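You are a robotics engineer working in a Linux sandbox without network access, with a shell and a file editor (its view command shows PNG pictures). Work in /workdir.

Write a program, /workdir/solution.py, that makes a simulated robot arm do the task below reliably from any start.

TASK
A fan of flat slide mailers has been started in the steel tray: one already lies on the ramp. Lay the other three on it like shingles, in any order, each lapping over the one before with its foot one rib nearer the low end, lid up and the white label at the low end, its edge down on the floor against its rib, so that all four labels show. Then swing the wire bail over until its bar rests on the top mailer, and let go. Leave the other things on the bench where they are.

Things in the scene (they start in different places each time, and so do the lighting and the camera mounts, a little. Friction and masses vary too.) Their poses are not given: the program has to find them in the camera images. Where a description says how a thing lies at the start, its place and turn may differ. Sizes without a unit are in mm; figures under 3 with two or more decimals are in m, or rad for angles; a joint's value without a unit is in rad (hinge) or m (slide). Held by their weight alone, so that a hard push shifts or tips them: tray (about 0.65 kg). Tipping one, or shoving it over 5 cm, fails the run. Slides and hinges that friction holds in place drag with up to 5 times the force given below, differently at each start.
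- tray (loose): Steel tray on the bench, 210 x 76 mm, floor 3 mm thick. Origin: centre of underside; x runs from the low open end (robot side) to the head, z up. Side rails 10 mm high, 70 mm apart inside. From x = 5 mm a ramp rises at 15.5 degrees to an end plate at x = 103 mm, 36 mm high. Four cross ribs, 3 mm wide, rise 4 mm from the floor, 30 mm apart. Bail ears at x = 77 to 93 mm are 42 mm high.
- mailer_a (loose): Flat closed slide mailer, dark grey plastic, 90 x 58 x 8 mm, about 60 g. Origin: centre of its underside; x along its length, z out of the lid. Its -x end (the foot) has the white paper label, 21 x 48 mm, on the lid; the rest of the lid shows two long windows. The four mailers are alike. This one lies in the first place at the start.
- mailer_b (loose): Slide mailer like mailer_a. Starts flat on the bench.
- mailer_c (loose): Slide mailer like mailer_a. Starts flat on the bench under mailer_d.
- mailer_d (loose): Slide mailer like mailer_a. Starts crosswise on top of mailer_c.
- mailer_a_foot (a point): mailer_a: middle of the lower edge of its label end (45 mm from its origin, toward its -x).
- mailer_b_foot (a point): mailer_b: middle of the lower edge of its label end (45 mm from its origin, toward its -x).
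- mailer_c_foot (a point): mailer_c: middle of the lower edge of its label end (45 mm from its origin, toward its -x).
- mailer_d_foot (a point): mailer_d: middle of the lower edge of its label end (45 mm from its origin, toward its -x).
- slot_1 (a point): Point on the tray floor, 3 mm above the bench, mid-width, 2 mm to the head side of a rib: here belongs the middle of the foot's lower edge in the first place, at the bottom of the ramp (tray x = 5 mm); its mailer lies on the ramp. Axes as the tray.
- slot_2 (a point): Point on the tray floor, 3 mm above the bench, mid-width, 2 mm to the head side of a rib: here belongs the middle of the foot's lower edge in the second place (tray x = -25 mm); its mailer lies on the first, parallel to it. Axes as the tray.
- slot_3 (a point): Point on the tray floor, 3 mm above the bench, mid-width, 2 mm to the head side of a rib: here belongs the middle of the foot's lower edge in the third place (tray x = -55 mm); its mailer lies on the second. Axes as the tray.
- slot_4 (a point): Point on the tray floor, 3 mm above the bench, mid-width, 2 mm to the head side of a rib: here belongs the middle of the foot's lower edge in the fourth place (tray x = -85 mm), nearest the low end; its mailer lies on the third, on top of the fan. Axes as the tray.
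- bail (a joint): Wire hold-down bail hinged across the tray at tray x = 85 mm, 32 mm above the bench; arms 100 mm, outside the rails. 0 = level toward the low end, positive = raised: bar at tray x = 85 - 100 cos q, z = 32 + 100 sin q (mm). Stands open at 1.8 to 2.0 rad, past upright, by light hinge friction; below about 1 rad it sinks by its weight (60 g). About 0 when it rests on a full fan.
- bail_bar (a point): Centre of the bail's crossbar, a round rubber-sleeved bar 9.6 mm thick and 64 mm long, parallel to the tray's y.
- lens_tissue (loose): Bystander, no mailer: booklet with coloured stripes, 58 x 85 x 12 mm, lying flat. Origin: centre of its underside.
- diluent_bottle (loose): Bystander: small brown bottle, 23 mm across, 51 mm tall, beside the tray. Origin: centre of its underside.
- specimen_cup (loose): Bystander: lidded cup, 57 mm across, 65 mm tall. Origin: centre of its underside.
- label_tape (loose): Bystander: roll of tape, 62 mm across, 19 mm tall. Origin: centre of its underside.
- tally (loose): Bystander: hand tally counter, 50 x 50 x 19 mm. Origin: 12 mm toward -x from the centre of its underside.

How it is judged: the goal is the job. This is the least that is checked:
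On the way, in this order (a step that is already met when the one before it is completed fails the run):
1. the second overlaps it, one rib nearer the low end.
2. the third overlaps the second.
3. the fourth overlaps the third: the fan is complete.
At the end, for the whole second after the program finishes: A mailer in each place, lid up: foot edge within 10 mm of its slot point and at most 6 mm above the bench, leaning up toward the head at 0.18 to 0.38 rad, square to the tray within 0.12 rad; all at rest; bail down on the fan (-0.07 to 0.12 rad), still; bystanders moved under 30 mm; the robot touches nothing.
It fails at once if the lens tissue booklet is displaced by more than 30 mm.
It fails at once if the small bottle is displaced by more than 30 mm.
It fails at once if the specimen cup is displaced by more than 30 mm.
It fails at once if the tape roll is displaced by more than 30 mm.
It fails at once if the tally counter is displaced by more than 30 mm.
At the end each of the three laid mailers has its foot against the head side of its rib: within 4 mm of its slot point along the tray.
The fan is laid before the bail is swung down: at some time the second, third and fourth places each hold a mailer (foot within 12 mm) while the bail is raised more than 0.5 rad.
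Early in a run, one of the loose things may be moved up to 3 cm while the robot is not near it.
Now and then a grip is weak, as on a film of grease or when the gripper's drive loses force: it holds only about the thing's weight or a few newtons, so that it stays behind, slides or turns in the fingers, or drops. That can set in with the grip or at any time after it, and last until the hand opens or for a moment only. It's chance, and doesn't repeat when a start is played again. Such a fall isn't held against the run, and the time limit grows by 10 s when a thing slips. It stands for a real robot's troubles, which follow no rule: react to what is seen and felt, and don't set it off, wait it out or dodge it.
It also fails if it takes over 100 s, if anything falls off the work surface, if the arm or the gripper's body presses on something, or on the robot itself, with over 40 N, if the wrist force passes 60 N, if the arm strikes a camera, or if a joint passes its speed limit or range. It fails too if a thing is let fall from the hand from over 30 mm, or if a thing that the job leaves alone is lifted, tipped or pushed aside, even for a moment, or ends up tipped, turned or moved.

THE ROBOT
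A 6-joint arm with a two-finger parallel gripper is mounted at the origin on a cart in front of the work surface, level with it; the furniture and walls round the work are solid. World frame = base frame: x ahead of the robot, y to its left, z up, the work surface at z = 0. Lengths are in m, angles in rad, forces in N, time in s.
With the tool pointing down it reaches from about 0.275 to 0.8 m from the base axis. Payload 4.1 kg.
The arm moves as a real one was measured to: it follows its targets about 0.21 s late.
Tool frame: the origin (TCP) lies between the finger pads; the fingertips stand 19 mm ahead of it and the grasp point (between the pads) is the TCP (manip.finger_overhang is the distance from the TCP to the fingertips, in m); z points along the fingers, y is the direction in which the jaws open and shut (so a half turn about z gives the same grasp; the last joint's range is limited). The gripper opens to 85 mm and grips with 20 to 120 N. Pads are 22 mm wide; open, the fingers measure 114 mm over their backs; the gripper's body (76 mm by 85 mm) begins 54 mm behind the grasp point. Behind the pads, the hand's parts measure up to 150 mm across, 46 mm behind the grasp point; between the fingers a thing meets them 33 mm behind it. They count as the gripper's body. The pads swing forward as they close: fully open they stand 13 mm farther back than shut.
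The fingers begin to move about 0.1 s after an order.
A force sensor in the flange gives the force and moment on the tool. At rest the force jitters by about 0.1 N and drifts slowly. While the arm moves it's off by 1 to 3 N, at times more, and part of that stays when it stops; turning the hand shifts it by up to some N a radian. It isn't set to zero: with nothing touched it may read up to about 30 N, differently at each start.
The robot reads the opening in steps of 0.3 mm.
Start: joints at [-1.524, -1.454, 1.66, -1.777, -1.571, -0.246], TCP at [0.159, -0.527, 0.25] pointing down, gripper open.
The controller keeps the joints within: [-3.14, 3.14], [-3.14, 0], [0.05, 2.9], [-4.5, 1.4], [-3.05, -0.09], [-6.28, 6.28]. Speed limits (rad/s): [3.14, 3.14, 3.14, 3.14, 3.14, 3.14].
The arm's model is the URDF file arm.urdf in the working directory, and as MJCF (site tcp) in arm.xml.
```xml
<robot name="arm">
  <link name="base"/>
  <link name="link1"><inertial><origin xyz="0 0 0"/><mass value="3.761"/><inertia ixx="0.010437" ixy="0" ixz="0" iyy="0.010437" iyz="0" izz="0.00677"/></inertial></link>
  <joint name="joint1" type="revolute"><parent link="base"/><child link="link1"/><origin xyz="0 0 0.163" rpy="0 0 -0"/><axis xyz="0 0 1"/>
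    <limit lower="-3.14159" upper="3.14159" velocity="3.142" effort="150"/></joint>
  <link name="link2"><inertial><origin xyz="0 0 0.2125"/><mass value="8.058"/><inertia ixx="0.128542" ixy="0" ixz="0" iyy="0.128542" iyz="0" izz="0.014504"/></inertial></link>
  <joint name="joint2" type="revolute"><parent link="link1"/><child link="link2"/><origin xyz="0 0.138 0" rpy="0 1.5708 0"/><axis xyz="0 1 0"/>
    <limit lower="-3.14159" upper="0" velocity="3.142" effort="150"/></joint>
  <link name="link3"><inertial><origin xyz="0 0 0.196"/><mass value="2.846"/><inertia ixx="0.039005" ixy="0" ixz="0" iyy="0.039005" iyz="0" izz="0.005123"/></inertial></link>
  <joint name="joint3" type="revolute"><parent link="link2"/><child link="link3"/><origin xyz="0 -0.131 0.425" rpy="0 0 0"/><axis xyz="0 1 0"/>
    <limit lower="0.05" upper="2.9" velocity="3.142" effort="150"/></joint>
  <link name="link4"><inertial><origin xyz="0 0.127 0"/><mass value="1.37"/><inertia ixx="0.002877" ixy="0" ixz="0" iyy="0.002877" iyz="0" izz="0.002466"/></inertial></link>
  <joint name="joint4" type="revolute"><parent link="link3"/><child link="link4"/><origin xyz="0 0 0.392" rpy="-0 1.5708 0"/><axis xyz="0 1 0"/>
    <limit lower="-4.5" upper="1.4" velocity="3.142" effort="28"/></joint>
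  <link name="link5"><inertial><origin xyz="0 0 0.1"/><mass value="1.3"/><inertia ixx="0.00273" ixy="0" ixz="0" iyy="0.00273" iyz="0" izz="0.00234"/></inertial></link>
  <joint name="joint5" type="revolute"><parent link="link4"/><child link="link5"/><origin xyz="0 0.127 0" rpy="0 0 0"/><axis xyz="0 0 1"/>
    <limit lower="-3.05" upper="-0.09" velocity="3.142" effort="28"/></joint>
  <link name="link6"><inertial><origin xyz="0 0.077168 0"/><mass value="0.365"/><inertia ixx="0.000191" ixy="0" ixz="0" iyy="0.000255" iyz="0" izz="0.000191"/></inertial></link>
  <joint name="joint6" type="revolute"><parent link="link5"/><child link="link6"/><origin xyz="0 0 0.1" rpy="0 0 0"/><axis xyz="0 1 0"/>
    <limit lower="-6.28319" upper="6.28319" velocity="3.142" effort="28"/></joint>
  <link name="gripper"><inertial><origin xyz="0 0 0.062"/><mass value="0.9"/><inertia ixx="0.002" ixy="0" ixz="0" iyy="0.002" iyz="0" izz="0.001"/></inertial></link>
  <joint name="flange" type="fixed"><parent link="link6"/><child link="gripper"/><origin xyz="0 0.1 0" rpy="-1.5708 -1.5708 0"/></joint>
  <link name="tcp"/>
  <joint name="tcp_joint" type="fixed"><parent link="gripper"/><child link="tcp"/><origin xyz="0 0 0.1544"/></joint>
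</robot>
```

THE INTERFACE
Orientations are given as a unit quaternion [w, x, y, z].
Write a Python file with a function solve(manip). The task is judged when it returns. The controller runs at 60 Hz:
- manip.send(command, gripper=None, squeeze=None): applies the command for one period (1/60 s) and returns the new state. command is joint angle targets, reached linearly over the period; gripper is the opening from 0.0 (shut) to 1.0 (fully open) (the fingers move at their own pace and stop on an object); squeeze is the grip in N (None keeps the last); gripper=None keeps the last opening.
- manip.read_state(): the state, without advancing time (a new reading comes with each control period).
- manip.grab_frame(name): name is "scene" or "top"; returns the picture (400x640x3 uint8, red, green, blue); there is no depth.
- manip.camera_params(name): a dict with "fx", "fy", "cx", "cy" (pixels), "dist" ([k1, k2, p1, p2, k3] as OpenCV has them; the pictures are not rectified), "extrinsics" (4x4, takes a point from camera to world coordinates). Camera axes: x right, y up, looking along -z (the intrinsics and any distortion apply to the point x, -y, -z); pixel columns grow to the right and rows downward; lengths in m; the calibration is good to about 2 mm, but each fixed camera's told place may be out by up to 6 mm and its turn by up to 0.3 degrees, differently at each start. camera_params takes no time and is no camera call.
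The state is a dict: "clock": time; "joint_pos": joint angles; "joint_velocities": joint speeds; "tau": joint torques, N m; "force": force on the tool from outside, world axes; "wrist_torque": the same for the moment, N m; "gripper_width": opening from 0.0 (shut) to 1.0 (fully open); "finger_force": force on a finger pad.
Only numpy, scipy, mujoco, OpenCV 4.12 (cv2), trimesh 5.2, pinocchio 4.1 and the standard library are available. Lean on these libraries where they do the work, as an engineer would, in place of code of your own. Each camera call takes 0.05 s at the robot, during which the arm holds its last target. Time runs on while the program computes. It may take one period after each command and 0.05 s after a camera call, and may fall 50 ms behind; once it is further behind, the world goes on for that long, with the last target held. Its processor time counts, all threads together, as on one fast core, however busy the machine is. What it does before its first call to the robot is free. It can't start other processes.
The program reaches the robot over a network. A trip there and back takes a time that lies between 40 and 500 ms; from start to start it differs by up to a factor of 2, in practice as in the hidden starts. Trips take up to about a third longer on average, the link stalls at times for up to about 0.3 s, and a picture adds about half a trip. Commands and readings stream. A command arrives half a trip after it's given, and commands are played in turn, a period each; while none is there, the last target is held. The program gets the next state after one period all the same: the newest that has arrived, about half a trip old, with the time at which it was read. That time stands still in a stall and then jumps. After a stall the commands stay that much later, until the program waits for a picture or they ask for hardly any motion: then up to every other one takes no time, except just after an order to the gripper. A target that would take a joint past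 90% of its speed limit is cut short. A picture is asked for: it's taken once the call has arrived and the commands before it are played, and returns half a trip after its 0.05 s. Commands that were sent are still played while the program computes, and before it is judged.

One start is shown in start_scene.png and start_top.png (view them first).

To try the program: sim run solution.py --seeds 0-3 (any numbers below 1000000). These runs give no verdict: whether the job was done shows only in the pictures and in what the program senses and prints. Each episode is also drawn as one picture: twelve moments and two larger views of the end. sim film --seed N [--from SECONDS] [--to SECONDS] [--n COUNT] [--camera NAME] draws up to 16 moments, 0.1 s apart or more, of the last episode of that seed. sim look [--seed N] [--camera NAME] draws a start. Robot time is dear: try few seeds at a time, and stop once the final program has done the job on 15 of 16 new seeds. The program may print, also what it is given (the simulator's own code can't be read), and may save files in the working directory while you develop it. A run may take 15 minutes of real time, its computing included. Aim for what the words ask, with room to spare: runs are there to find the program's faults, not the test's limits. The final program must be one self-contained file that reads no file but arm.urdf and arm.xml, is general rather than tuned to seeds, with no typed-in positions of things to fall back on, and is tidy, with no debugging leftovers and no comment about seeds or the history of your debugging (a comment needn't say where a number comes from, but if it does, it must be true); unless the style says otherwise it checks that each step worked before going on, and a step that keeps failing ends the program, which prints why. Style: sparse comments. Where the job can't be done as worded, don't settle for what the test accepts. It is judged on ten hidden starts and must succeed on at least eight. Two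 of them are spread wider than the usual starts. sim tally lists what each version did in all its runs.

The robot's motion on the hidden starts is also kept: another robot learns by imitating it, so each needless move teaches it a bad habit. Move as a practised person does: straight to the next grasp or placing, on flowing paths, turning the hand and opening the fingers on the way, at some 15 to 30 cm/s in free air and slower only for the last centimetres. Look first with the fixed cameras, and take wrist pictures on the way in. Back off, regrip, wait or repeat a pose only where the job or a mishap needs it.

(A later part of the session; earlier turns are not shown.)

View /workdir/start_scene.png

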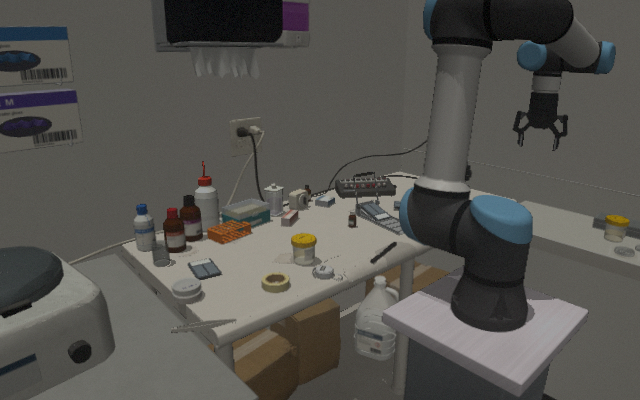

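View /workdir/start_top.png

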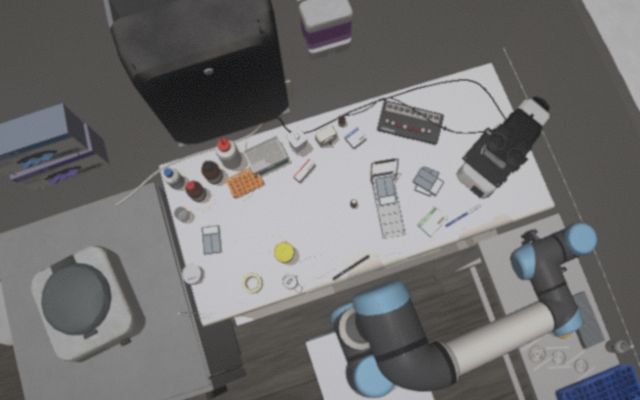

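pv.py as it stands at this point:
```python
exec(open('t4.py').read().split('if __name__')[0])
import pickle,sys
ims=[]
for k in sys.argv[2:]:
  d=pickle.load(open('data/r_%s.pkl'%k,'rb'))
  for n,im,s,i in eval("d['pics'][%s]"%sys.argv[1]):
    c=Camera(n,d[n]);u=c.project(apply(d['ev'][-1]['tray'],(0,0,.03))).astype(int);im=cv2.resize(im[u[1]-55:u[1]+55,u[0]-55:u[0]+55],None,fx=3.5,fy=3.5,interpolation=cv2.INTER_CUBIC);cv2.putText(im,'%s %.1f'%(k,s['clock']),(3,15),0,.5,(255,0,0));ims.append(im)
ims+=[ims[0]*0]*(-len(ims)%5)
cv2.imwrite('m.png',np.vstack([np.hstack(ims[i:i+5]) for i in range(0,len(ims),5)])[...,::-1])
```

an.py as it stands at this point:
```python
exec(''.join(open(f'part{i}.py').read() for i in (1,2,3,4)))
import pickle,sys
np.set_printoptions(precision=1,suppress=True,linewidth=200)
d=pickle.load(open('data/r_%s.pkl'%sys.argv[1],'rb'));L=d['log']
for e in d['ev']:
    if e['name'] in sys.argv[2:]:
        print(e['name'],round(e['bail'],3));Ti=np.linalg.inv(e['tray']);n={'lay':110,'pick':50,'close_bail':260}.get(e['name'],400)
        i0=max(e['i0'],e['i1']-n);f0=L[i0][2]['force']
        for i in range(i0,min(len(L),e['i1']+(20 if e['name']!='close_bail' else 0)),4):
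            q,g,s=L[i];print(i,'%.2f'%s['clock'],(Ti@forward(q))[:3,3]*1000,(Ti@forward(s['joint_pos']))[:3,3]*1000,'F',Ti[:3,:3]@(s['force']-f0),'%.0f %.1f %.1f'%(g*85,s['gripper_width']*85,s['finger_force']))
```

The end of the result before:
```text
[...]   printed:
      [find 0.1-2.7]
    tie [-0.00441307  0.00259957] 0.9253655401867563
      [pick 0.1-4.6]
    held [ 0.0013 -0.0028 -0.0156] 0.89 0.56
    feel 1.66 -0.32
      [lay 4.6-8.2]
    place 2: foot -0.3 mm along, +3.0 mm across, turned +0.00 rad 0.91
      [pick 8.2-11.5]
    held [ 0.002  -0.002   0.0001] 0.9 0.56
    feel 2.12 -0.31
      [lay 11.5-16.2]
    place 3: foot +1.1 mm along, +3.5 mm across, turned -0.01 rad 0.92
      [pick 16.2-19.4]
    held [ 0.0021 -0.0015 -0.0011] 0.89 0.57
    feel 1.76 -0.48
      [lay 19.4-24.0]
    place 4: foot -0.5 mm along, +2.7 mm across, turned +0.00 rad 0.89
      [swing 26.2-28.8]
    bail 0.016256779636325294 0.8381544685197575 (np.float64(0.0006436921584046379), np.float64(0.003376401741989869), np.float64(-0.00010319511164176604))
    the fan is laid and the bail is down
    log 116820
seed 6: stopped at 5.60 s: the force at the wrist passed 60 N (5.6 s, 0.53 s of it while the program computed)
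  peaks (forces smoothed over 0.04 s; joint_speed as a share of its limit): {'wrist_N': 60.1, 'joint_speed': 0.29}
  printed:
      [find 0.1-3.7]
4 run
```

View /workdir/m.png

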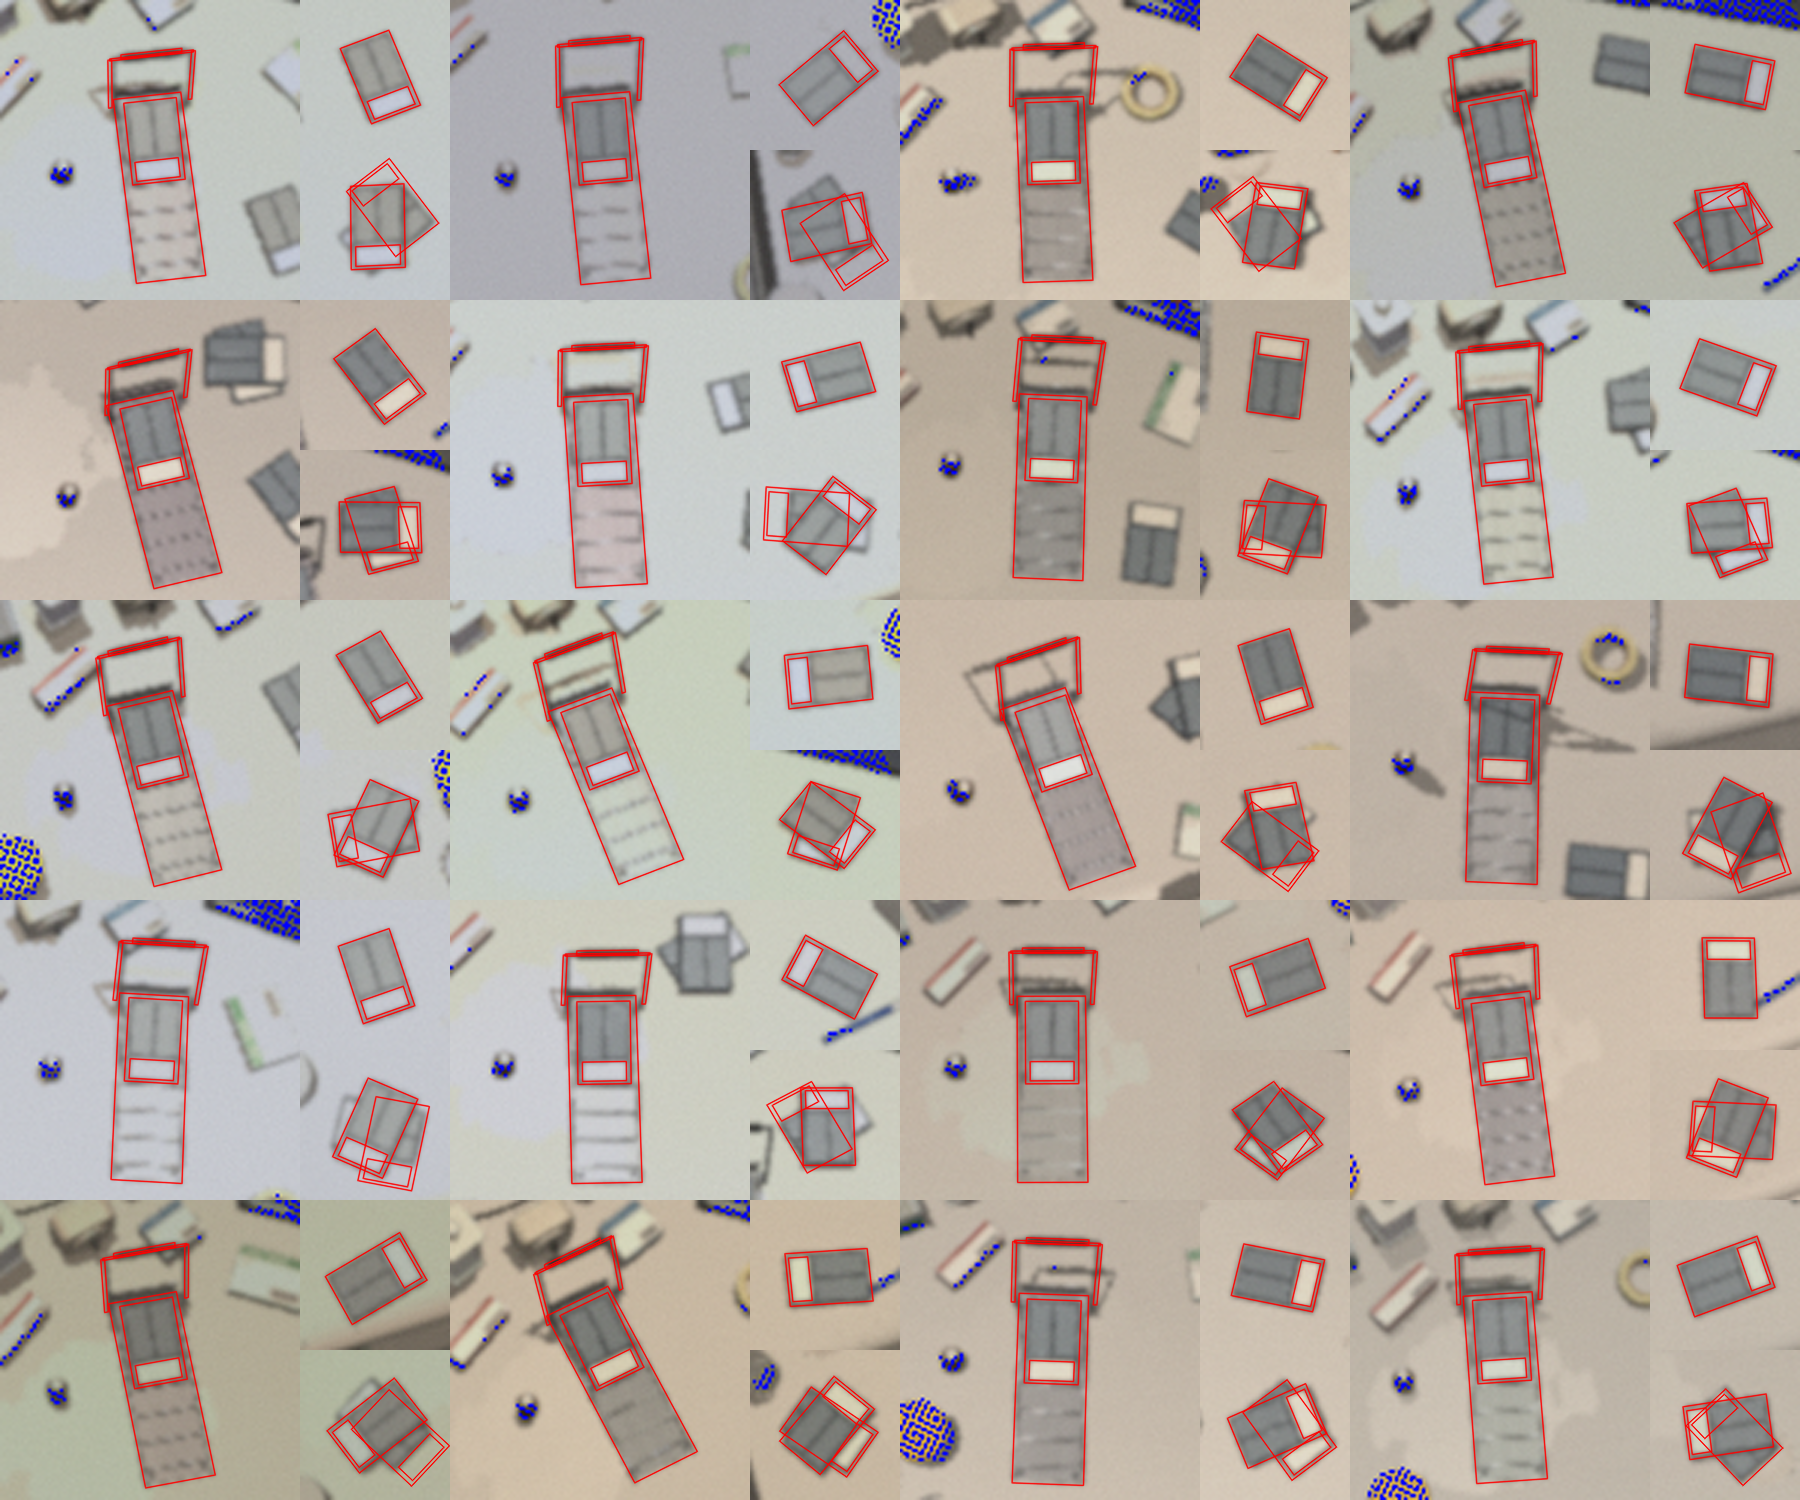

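```bash
cd /workdir; python3 pv.py :10 141733 142401; cp m.png m2.png; python3 pv.py 10:15 142401; ls pics | tail -5; sim film --seed 6 --from 3.5 --to 5.6 --n 6 --camera top
```

View /workdir/m2.png

View /workdir/m.png

```text
look_6.png
look_7.png
look_8.png
look_9.png
part_0_0.png
picture: /workdir/pics/part_1_6.png
```

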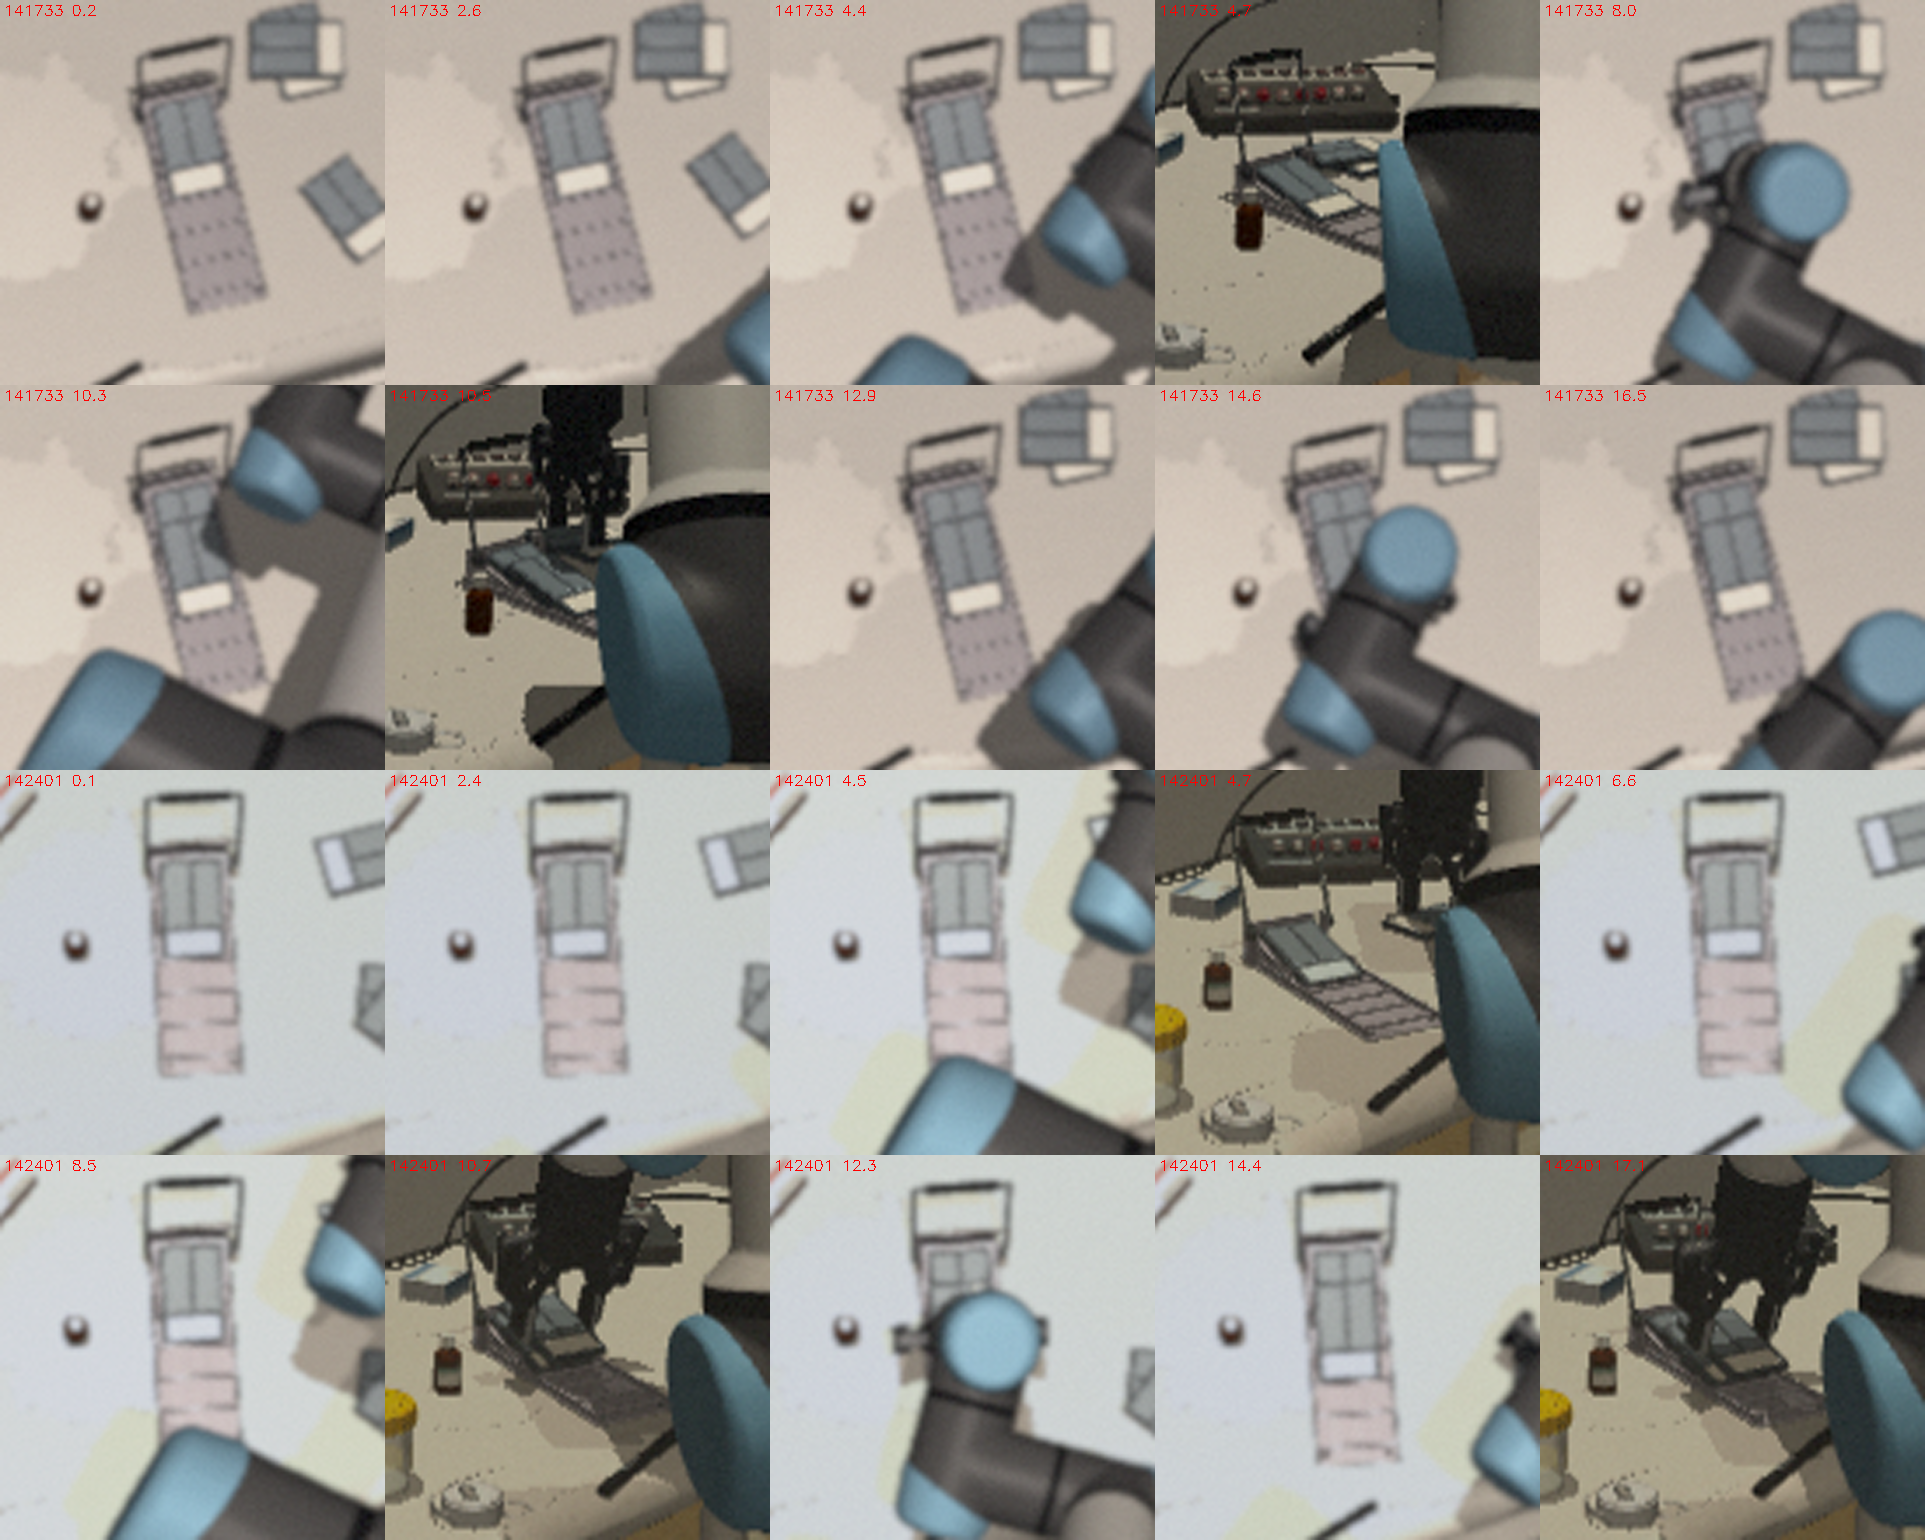

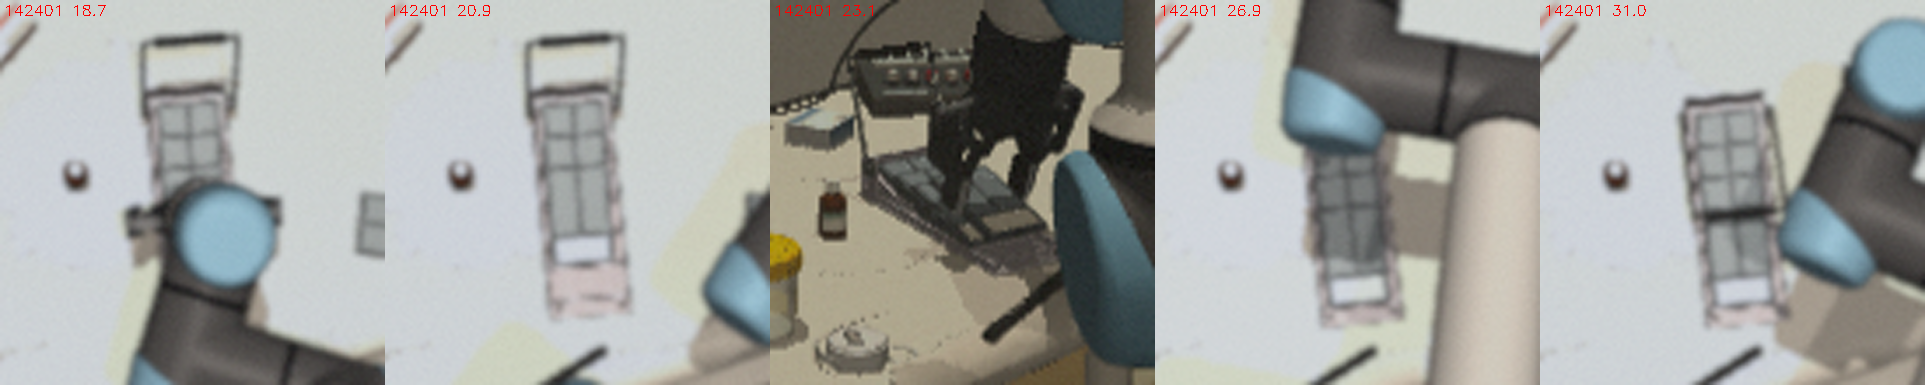

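View /workdir/pics/part_1_6.png

```bash
cd /workdir; python3 an.py 142401 pick | head -20; python3 - <<'E'
import pickle,numpy as np
exec(''.join(open(f'/workdir/part{i}.py').read() for i in (1,2,3,4)))
np.set_printoptions(precision=4,suppress=True,linewidth=200)
for k in (142401,141733,116820):
  d=pickle.load(open(f'/workdir/data/r_{k}.pkl','rb'));L=d['log']
  for e in d['ev'][:16]:
    print(e['name'],e['tray'][:2,3],round(heading(e['tray']),3),forward(L[e['i1']-1][0])[:3,3],[np.r_[T[:3,3],T[2,:2]] for T in e['loose']])
E
```

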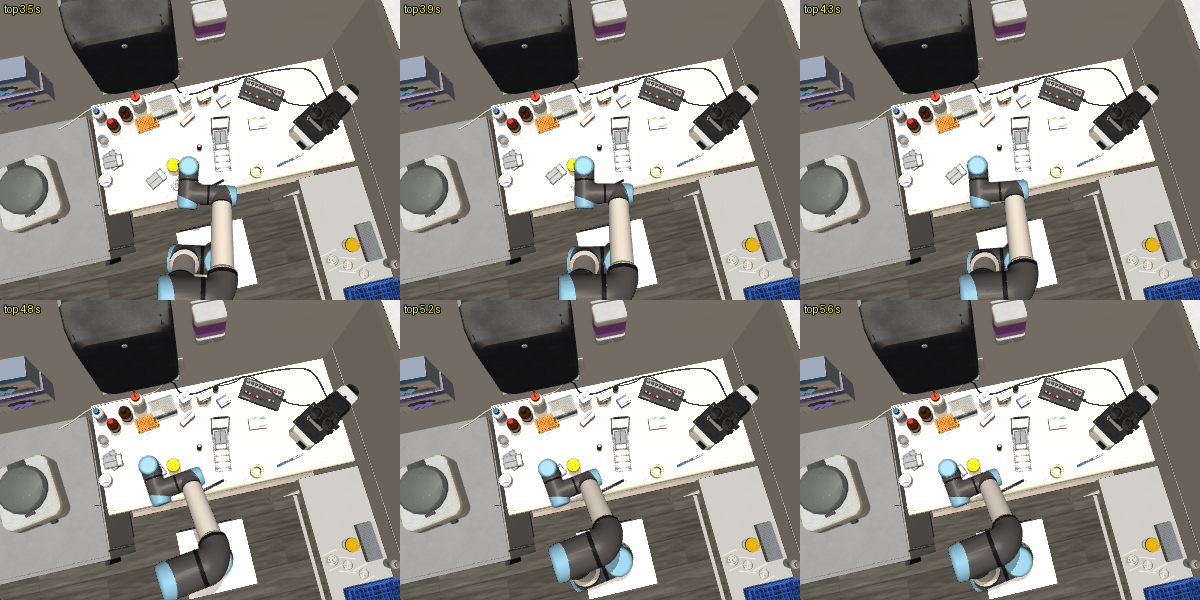

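```text
pick 1.903
171 3.64 [  92.2 -169.2   35.5] [  73.3 -181.1   97.1] F [0. 0. 0.] 80 79.9 0.0
175 3.71 [  92.2 -169.2   23.3] [  81.4 -176.4   87. ] F [ 0.2 -0.9  1.8] 80 79.9 0.0
179 3.77 [  92.2 -169.2   17. ] [  86.5 -173.4   73.6] F [ 0.1 -1.1  1.3] 80 79.9 0.0
183 3.84 [  92.2 -169.2   15.6] [  89.3 -171.6   58.6] F [-0.4 -1.4  0.8] 80 79.9 0.0
187 3.91 [  92.2 -169.2   15.6] [  90.8 -170.5   44.4] F [-0.7 -1.8 -1.5] 80 79.9 0.0
191 3.97 [  92.2 -169.2   15.6] [  91.4 -170.    34.2] F [-0.1 -2.2 -1.5] 80 79.9 0.0
195 3.97 [  92.2 -169.2   15.6] [  91.4 -170.    34.2] F [-0.1 -2.2 -1.5] 80 79.9 0.0
199 3.97 [  92.2 -169.2   15.6] [  91.4 -170.    34.2] F [-0.1 -2.2 -1.5] 80 79.9 0.0
203 4.17 [  92.2 -169.2   15.6] [  92.  -169.3   18.6] F [-0.5 -2.5  0.1] 53 79.9 0.0
207 4.24 [  92.2 -169.2   15.6] [  92.1 -169.2   17.1] F [ 0.  -2.1 -0.2] 53 79.9 0.0
211 4.74 [  92.2 -169.2   15.6] [  97.  -170.6   21.7] F [ 8.6  2.5 53.6] 80 53.2 27.1
215 4.82 [  92.2 -169.2   15.6] [  97.  -170.6   21.7] F [ 8.6  2.4 53.5] 80 53.2 27.1
219 4.88 [  92.2 -169.2   15.6] [  97.  -170.6   21.7] F [ 8.3  2.2 53.5] 80 53.2 27.1
223 4.95 [  92.2 -169.2   16.1] [  95.2 -170.9   20.5] F [-7.2 -4.6 37.1] 80 61.5 18.5
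227 5.01 [  92.2 -169.2   20.5] [  94.  -170.5   18.9] F [-3.2 -2.8 16.3] 80 69.8 8.3
231 5.08 [  92.2 -169.2   30.6] [  92.6 -169.5   16.6] F [-0.5 -0.6 -0.8] 80 79.3 0.0
235 5.15 [  92.2 -169.2   44.4] [  92.2 -169.2   16.2] F [-0.4 -1.2 -0.6] 80 79.9 0.0
239 5.22 [  91.8 -169.2   58.6] [  92.1 -169.1   18.1] F [ 0.3 -1.5 -1.6] 80 79.9 0.0
pick 1.903
find [ 0.4884 -0.1385] -0.257 [ 0.3024 -0.3874  0.11  ] [array([ 0.5342, -0.3247,  0.    ,  0.    ,  0.    ]), array([ 0.3904, -0.3116,  0.008 ,  0.    ,  0.    ]), array([ 0.4064, -0.2916,  0.    ,  0.    ,  0.    ])]
review_fan [ 0.4867 -0.138 ] -0.25 [ 0.5342 -0.3247  0.0156] [array([ 0.5342, -0.3247,  0.    ,  0.    ,  0.    ]), array([ 0.3904, -0.3116,  0.008 ,  0.    ,  0.    ]), array([ 0.4064, -0.2916,  0.    ,  0.    ,  0.    ])]
pick [ 0.4867 -0.138 ] -0.25 [ 0.5342 -0.3247  0.0156] [array([ 0.5342, -0.3247,  0.    ,  0.    ,  0.    ]), array([ 0.3904, -0.3116,  0.008 ,  0.    ,  0.    ]), array([ 0.4064, -0.2916,  0.    ,  0.    ,  0.    ])]
find [ 0.4863 -0.1381] -0.249 [ 0.3603 -0.2781  0.11  ] [array([ 0.55 , -0.333,  0.   ,  0.   ,  0.   ]), array([ 0.3904, -0.3116,  0.008 ,  0.    ,  0.    ]), array([ 0.4064, -0.2916,  0.    ,  0.    ,  0.    ])]
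review_fan [ 0.4855 -0.1377] -0.252 [ 0.55   -0.333   0.0156] [array([ 0.55 , -0.333,  0.   ,  0.   ,  0.   ]), array([ 0.3904, -0.3116,  0.008 ,  0.    ,  0.    ]), array([ 0.4064, -0.2916,  0.    ,  0.    ,  0.    ])]
pick [ 0.4855 -0.1377] -0.252 [ 0.55   -0.333   0.0156] [array([ 0.3904, -0.3116,  0.008 ,  0.    ,  0.    ]), array([ 0.4064, -0.2916,  0.    ,  0.    ,  0.    ])]
held_as [ 0.4855 -0.1377] -0.252 [ 0.5068 -0.1432  0.0467] [array([ 0.3904, -0.3116,  0.008 ,  0.    ,  0.    ]), array([ 0.4064, -0.2916,  0.    ,  0.    ,  0.    ])]
lay [ 0.4846 -0.1375] -0.253 [ 0.4933 -0.1397  0.0306] [array([ 0.3875, -0.3088,  0.008 ,  0.    ,  0.    ]), array([ 0.4064, -0.2916,  0.    ,  0.    ,  0.    ])]
review_fan [ 0.4809 -0.136 ] -0.234 [ 0.3875 -0.3088  0.0236] [array([ 0.3875, -0.3088,  0.008 ,  0.    ,  0.    ]), array([ 0.4064, -0.2916,  0.    ,  0.    ,  0.    ])]
pick [ 0.4809 -0.136 ] -0.234 [ 0.3875 -0.3088  0.0236] [array([ 0.4064, -0.2916,  0.    ,  0.    ,  0.    ])]
held_as [ 0.4809 -0.136 ] -0.234 [ 0.4731 -0.1342  0.0467] [array([ 0.4064, -0.2916,  0.    ,  0.    ,  0.    ])]
lay [ 0.4797 -0.1359] -0.234 [ 0.4634 -0.1319  0.0307] [array([ 0.3941, -0.3122,  0.    ,  0.    ,  0.    ])]
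review_fan [ 0.4742 -0.1344] -0.216 [ 0.3941 -0.3122  0.0156] [array([ 0.3941, -0.3122,  0.    ,  0.    ,  0.    ])]
pick [ 0.4742 -0.1344] -0.216 [ 0.3941 -0.3122  0.0156] []
held_as [ 0.4742 -0.1344] -0.216 [ 0.4371 -0.1263  0.0467] []
lay [ 0.473  -0.1341] -0.216 [ 0.4273 -0.1241  0.0307] []
find [ 0.4786 -0.2126] -0.034 [ 0.3166 -0.3748  0.11  ] [array([ 0.4529, -0.3535,  0.    ,  0.    ,  0.    ]), array([ 0.5955, -0.3397,  0.008 ,  0.    ,  0.    ]), array([ 0.5915, -0.3397,  0.    ,  0.    ,  0.    ])]
review_fan [ 0.4781 -0.2121] -0.034 [ 0.4529 -0.3535  0.0156] [array([ 0.4529, -0.3535,  0.    ,  0.    ,  0.    ]), array([ 0.5955, -0.3397,  0.008 ,  0.    ,  0.    ]), array([ 0.5915, -0.3397,  0.    ,  0.    ,  0.    ])]
pick [ 0.4781 -0.2121] -0.034 [ 0.4529 -0.3535  0.0156] [array([ 0.5955, -0.3397,  0.008 ,  0.    ,  0.    ]), array([ 0.5915, -0.3397,  0.    ,  0.    ,  0.    ])]
held_as [ 0.4781 -0.2121] -0.034 [ 0.5001 -0.2129  0.0467] [array([ 0.5955, -0.3397,  0.008 ,  0.    ,  0.    ]), array([ 0.5915, -0.3397,  0.    ,  0.    ,  0.    ])]
lay [ 0.4767 -0.2123] -0.034 [ 0.4901 -0.2125  0.0307] [array([ 0.5917, -0.3389,  0.008 ,  0.    ,  0.    ]), array([ 0.5915, -0.3397,  0.    ,  0.    ,  0.    ])]
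review_fan [ 0.4764 -0.2118] -0.033 [ 0.5917 -0.3389  0.0236] [array([ 0.5917, -0.3389,  0.008 ,  0.    ,  0.    ]), array([ 0.5915, -0.3397,  0.    ,  0.    ,  0.    ]), array([ 0.4303, -0.2094,  0.007 ,  0.    ,  0.    ])]
pick [ 0.4764 -0.2118] -0.033 [ 0.5917 -0.3389  0.0236] [array([ 0.5917, -0.3389,  0.008 ,  0.    ,  0.    ]), array([ 0.5915, -0.3397,  0.    ,  0.    ,  0.    ]), array([ 0.4303, -0.2094,  0.007 ,  0.    ,  0.    ])]
find [ 0.4764 -0.2118] -0.033 [ 0.3703 -0.3133  0.11  ] [array([ 0.5917, -0.3389,  0.008 ,  0.    ,  0.    ]), array([ 0.5915, -0.3397,  0.    ,  0.    ,  0.    ]), array([ 0.4303, -0.2093,  0.007 ,  0.    ,  0.    ])]
pick [ 0.4765 -0.212 ] -0.033 [ 0.4303 -0.2093  0.0254] [array([ 0.5917, -0.3389,  0.008 ,  0.    ,  0.    ]), array([ 0.5915, -0.3397,  0.    ,  0.    ,  0.    ]), array([ 0.4303, -0.2093,  0.007 ,  0.    ,  0.    ])]
find [ 0.4764 -0.212 ] -0.033 [ 0.3144 -0.2403  0.11  ] [array([ 0.5917, -0.3389,  0.008 ,  0.    ,  0.    ]), array([ 0.5915, -0.3397,  0.    ,  0.    ,  0.    ]), array([ 0.4304, -0.2093,  0.007 ,  0.    ,  0.    ])]
pick [ 0.4765 -0.2121] -0.033 [ 0.4304 -0.2093  0.0254] [array([ 0.5917, -0.3389,  0.008 ,  0.    ,  0.    ]), array([ 0.5915, -0.3397,  0.    ,  0.    ,  0.    ]), array([ 0.4304, -0.2093,  0.007 ,  0.    ,  0.    ])]
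find [ 0.4766 -0.2121] -0.034 [ 0.3455 -0.2942  0.11  ] [array([ 0.5917, -0.3389,  0.008 ,  0.    ,  0.    ]), array([ 0.5915, -0.3397,  0.    ,  0.    ,  0.    ]), array([ 0.4306, -0.2094,  0.007 ,  0.    ,  0.    ])]
pick [ 0.4766 -0.2121] -0.034 [ 0.4306 -0.2094  0.0254] [array([ 0.5917, -0.3389,  0.008 ,  0.    ,  0.    ]), array([ 0.5915, -0.3397,  0.    ,  0.    ,  0.    ]), array([ 0.4306, -0.2094,  0.007 ,  0.    ,  0.    ])]
find [ 0.4767 -0.212 ] -0.034 [ 0.3147 -0.2405  0.11  ] [array([ 0.5917, -0.3389,  0.008 ,  0.    ,  0.    ]), array([ 0.5915, -0.3397,  0.    ,  0.    ,  0.    ]), array([ 0.4307, -0.2096,  0.007 ,  0.    ,  0.    ])]
pick [ 0.4768 -0.212 ] -0.034 [ 0.4307 -0.2096  0.0254] [array([ 0.5917, -0.3389,  0.008 ,  0.    ,  0.    ]), array([ 0.5915, -0.3397,  0.    ,  0.    ,  0.    ]), array([ 0.4307, -0.2096,  0.007 ,  0.    ,  0.    ])]
find [ 0.4768 -0.212 ] -0.034 [ 0.3148 -0.2406  0.11  ] [array([ 0.5917, -0.3389,  0.008 ,  0.    ,  0.    ]), array([ 0.5915, -0.3397,  0.    ,  0.    ,  0.    ]), array([ 0.4308, -0.2094,  0.007 ,  0.    ,  0.    ])]
find [ 0.5255 -0.1369] -0.166 [ 0.3551 -0.338   0.11  ] [array([ 0.4395, -0.2539,  0.    ,  0.    ,  0.    ]), array([0.4402, 0.3198, 0.008 , 0.    , 0.    ]), array([0.4562, 0.2998, 0.    , 0.    , 0.    ])]
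review_fan [ 0.5246 -0.1366] -0.168 [ 0.4395 -0.2539  0.0156] [array([ 0.4395, -0.2539,  0.    ,  0.    ,  0.    ]), array([0.4402, 0.3198, 0.008 , 0.    , 0.    ]), array([0.4562, 0.2998, 0.    , 0.    , 0.    ])]
pick [ 0.5246 -0.1366] -0.168 [ 0.4395 -0.2539  0.0156] [array([0.4402, 0.3198, 0.008 , 0.    , 0.    ]), array([0.4562, 0.2998, 0.    , 0.    , 0.    ])]
held_as [ 0.5246 -0.1366] -0.168 [ 0.5463 -0.1403  0.0467] [array([0.4402, 0.3198, 0.008 , 0.    , 0.    ]), array([0.4562, 0.2998, 0.    , 0.    , 0.    ])]
lay [ 0.5231 -0.1368] -0.168 [ 0.5365 -0.1386  0.0307] [array([0.4371, 0.3172, 0.008 , 0.    , 0.    ]), array([0.4562, 0.2998, 0.    , 0.    , 0.    ])]
review_fan [ 0.5208 -0.1361] -0.156 [0.4371 0.3172 0.0236] [array([0.4371, 0.3172, 0.008 , 0.    , 0.    ]), array([0.4562, 0.2998, 0.    , 0.    , 0.    ])]
pick [ 0.5208 -0.1361] -0.156 [0.4371 0.3172 0.0236] [array([0.4562, 0.2998, 0.    , 0.    , 0.    ])]
held_as [ 0.5208 -0.1361] -0.156 [ 0.513  -0.1348  0.0467] [array([0.4562, 0.2998, 0.    , 0.    , 0.    ])]
lay [ 0.5198 -0.136 ] -0.157 [ 0.5031 -0.1333  0.0307] [array([0.4324, 0.3098, 0.    , 0.    , 0.    ])]
review_fan [ 0.5176 -0.1354] -0.149 [0.4324 0.3098 0.0156] [array([0.4324, 0.3098, 0.    , 0.    , 0.    ])]
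pick [ 0.5176 -0.1354] -0.149 [0.4324 0.3098 0.0156] []
held_as [ 0.5176 -0.1354] -0.149 [ 0.4801 -0.1298  0.0467] []
lay [ 0.5165 -0.1352] -0.149 [ 0.4702 -0.1283  0.0307] []
straddle_bar [ 0.5165 -0.1352] -0.149 [ 0.6225 -0.1512  0.1329] []
review_fan [ 0.5168 -0.1349] -0.151 [ 0.6225 -0.1512  0.1329] []
swing [ 0.5168 -0.1349] -0.151 [ 0.5007 -0.1325  0.0527] []
```

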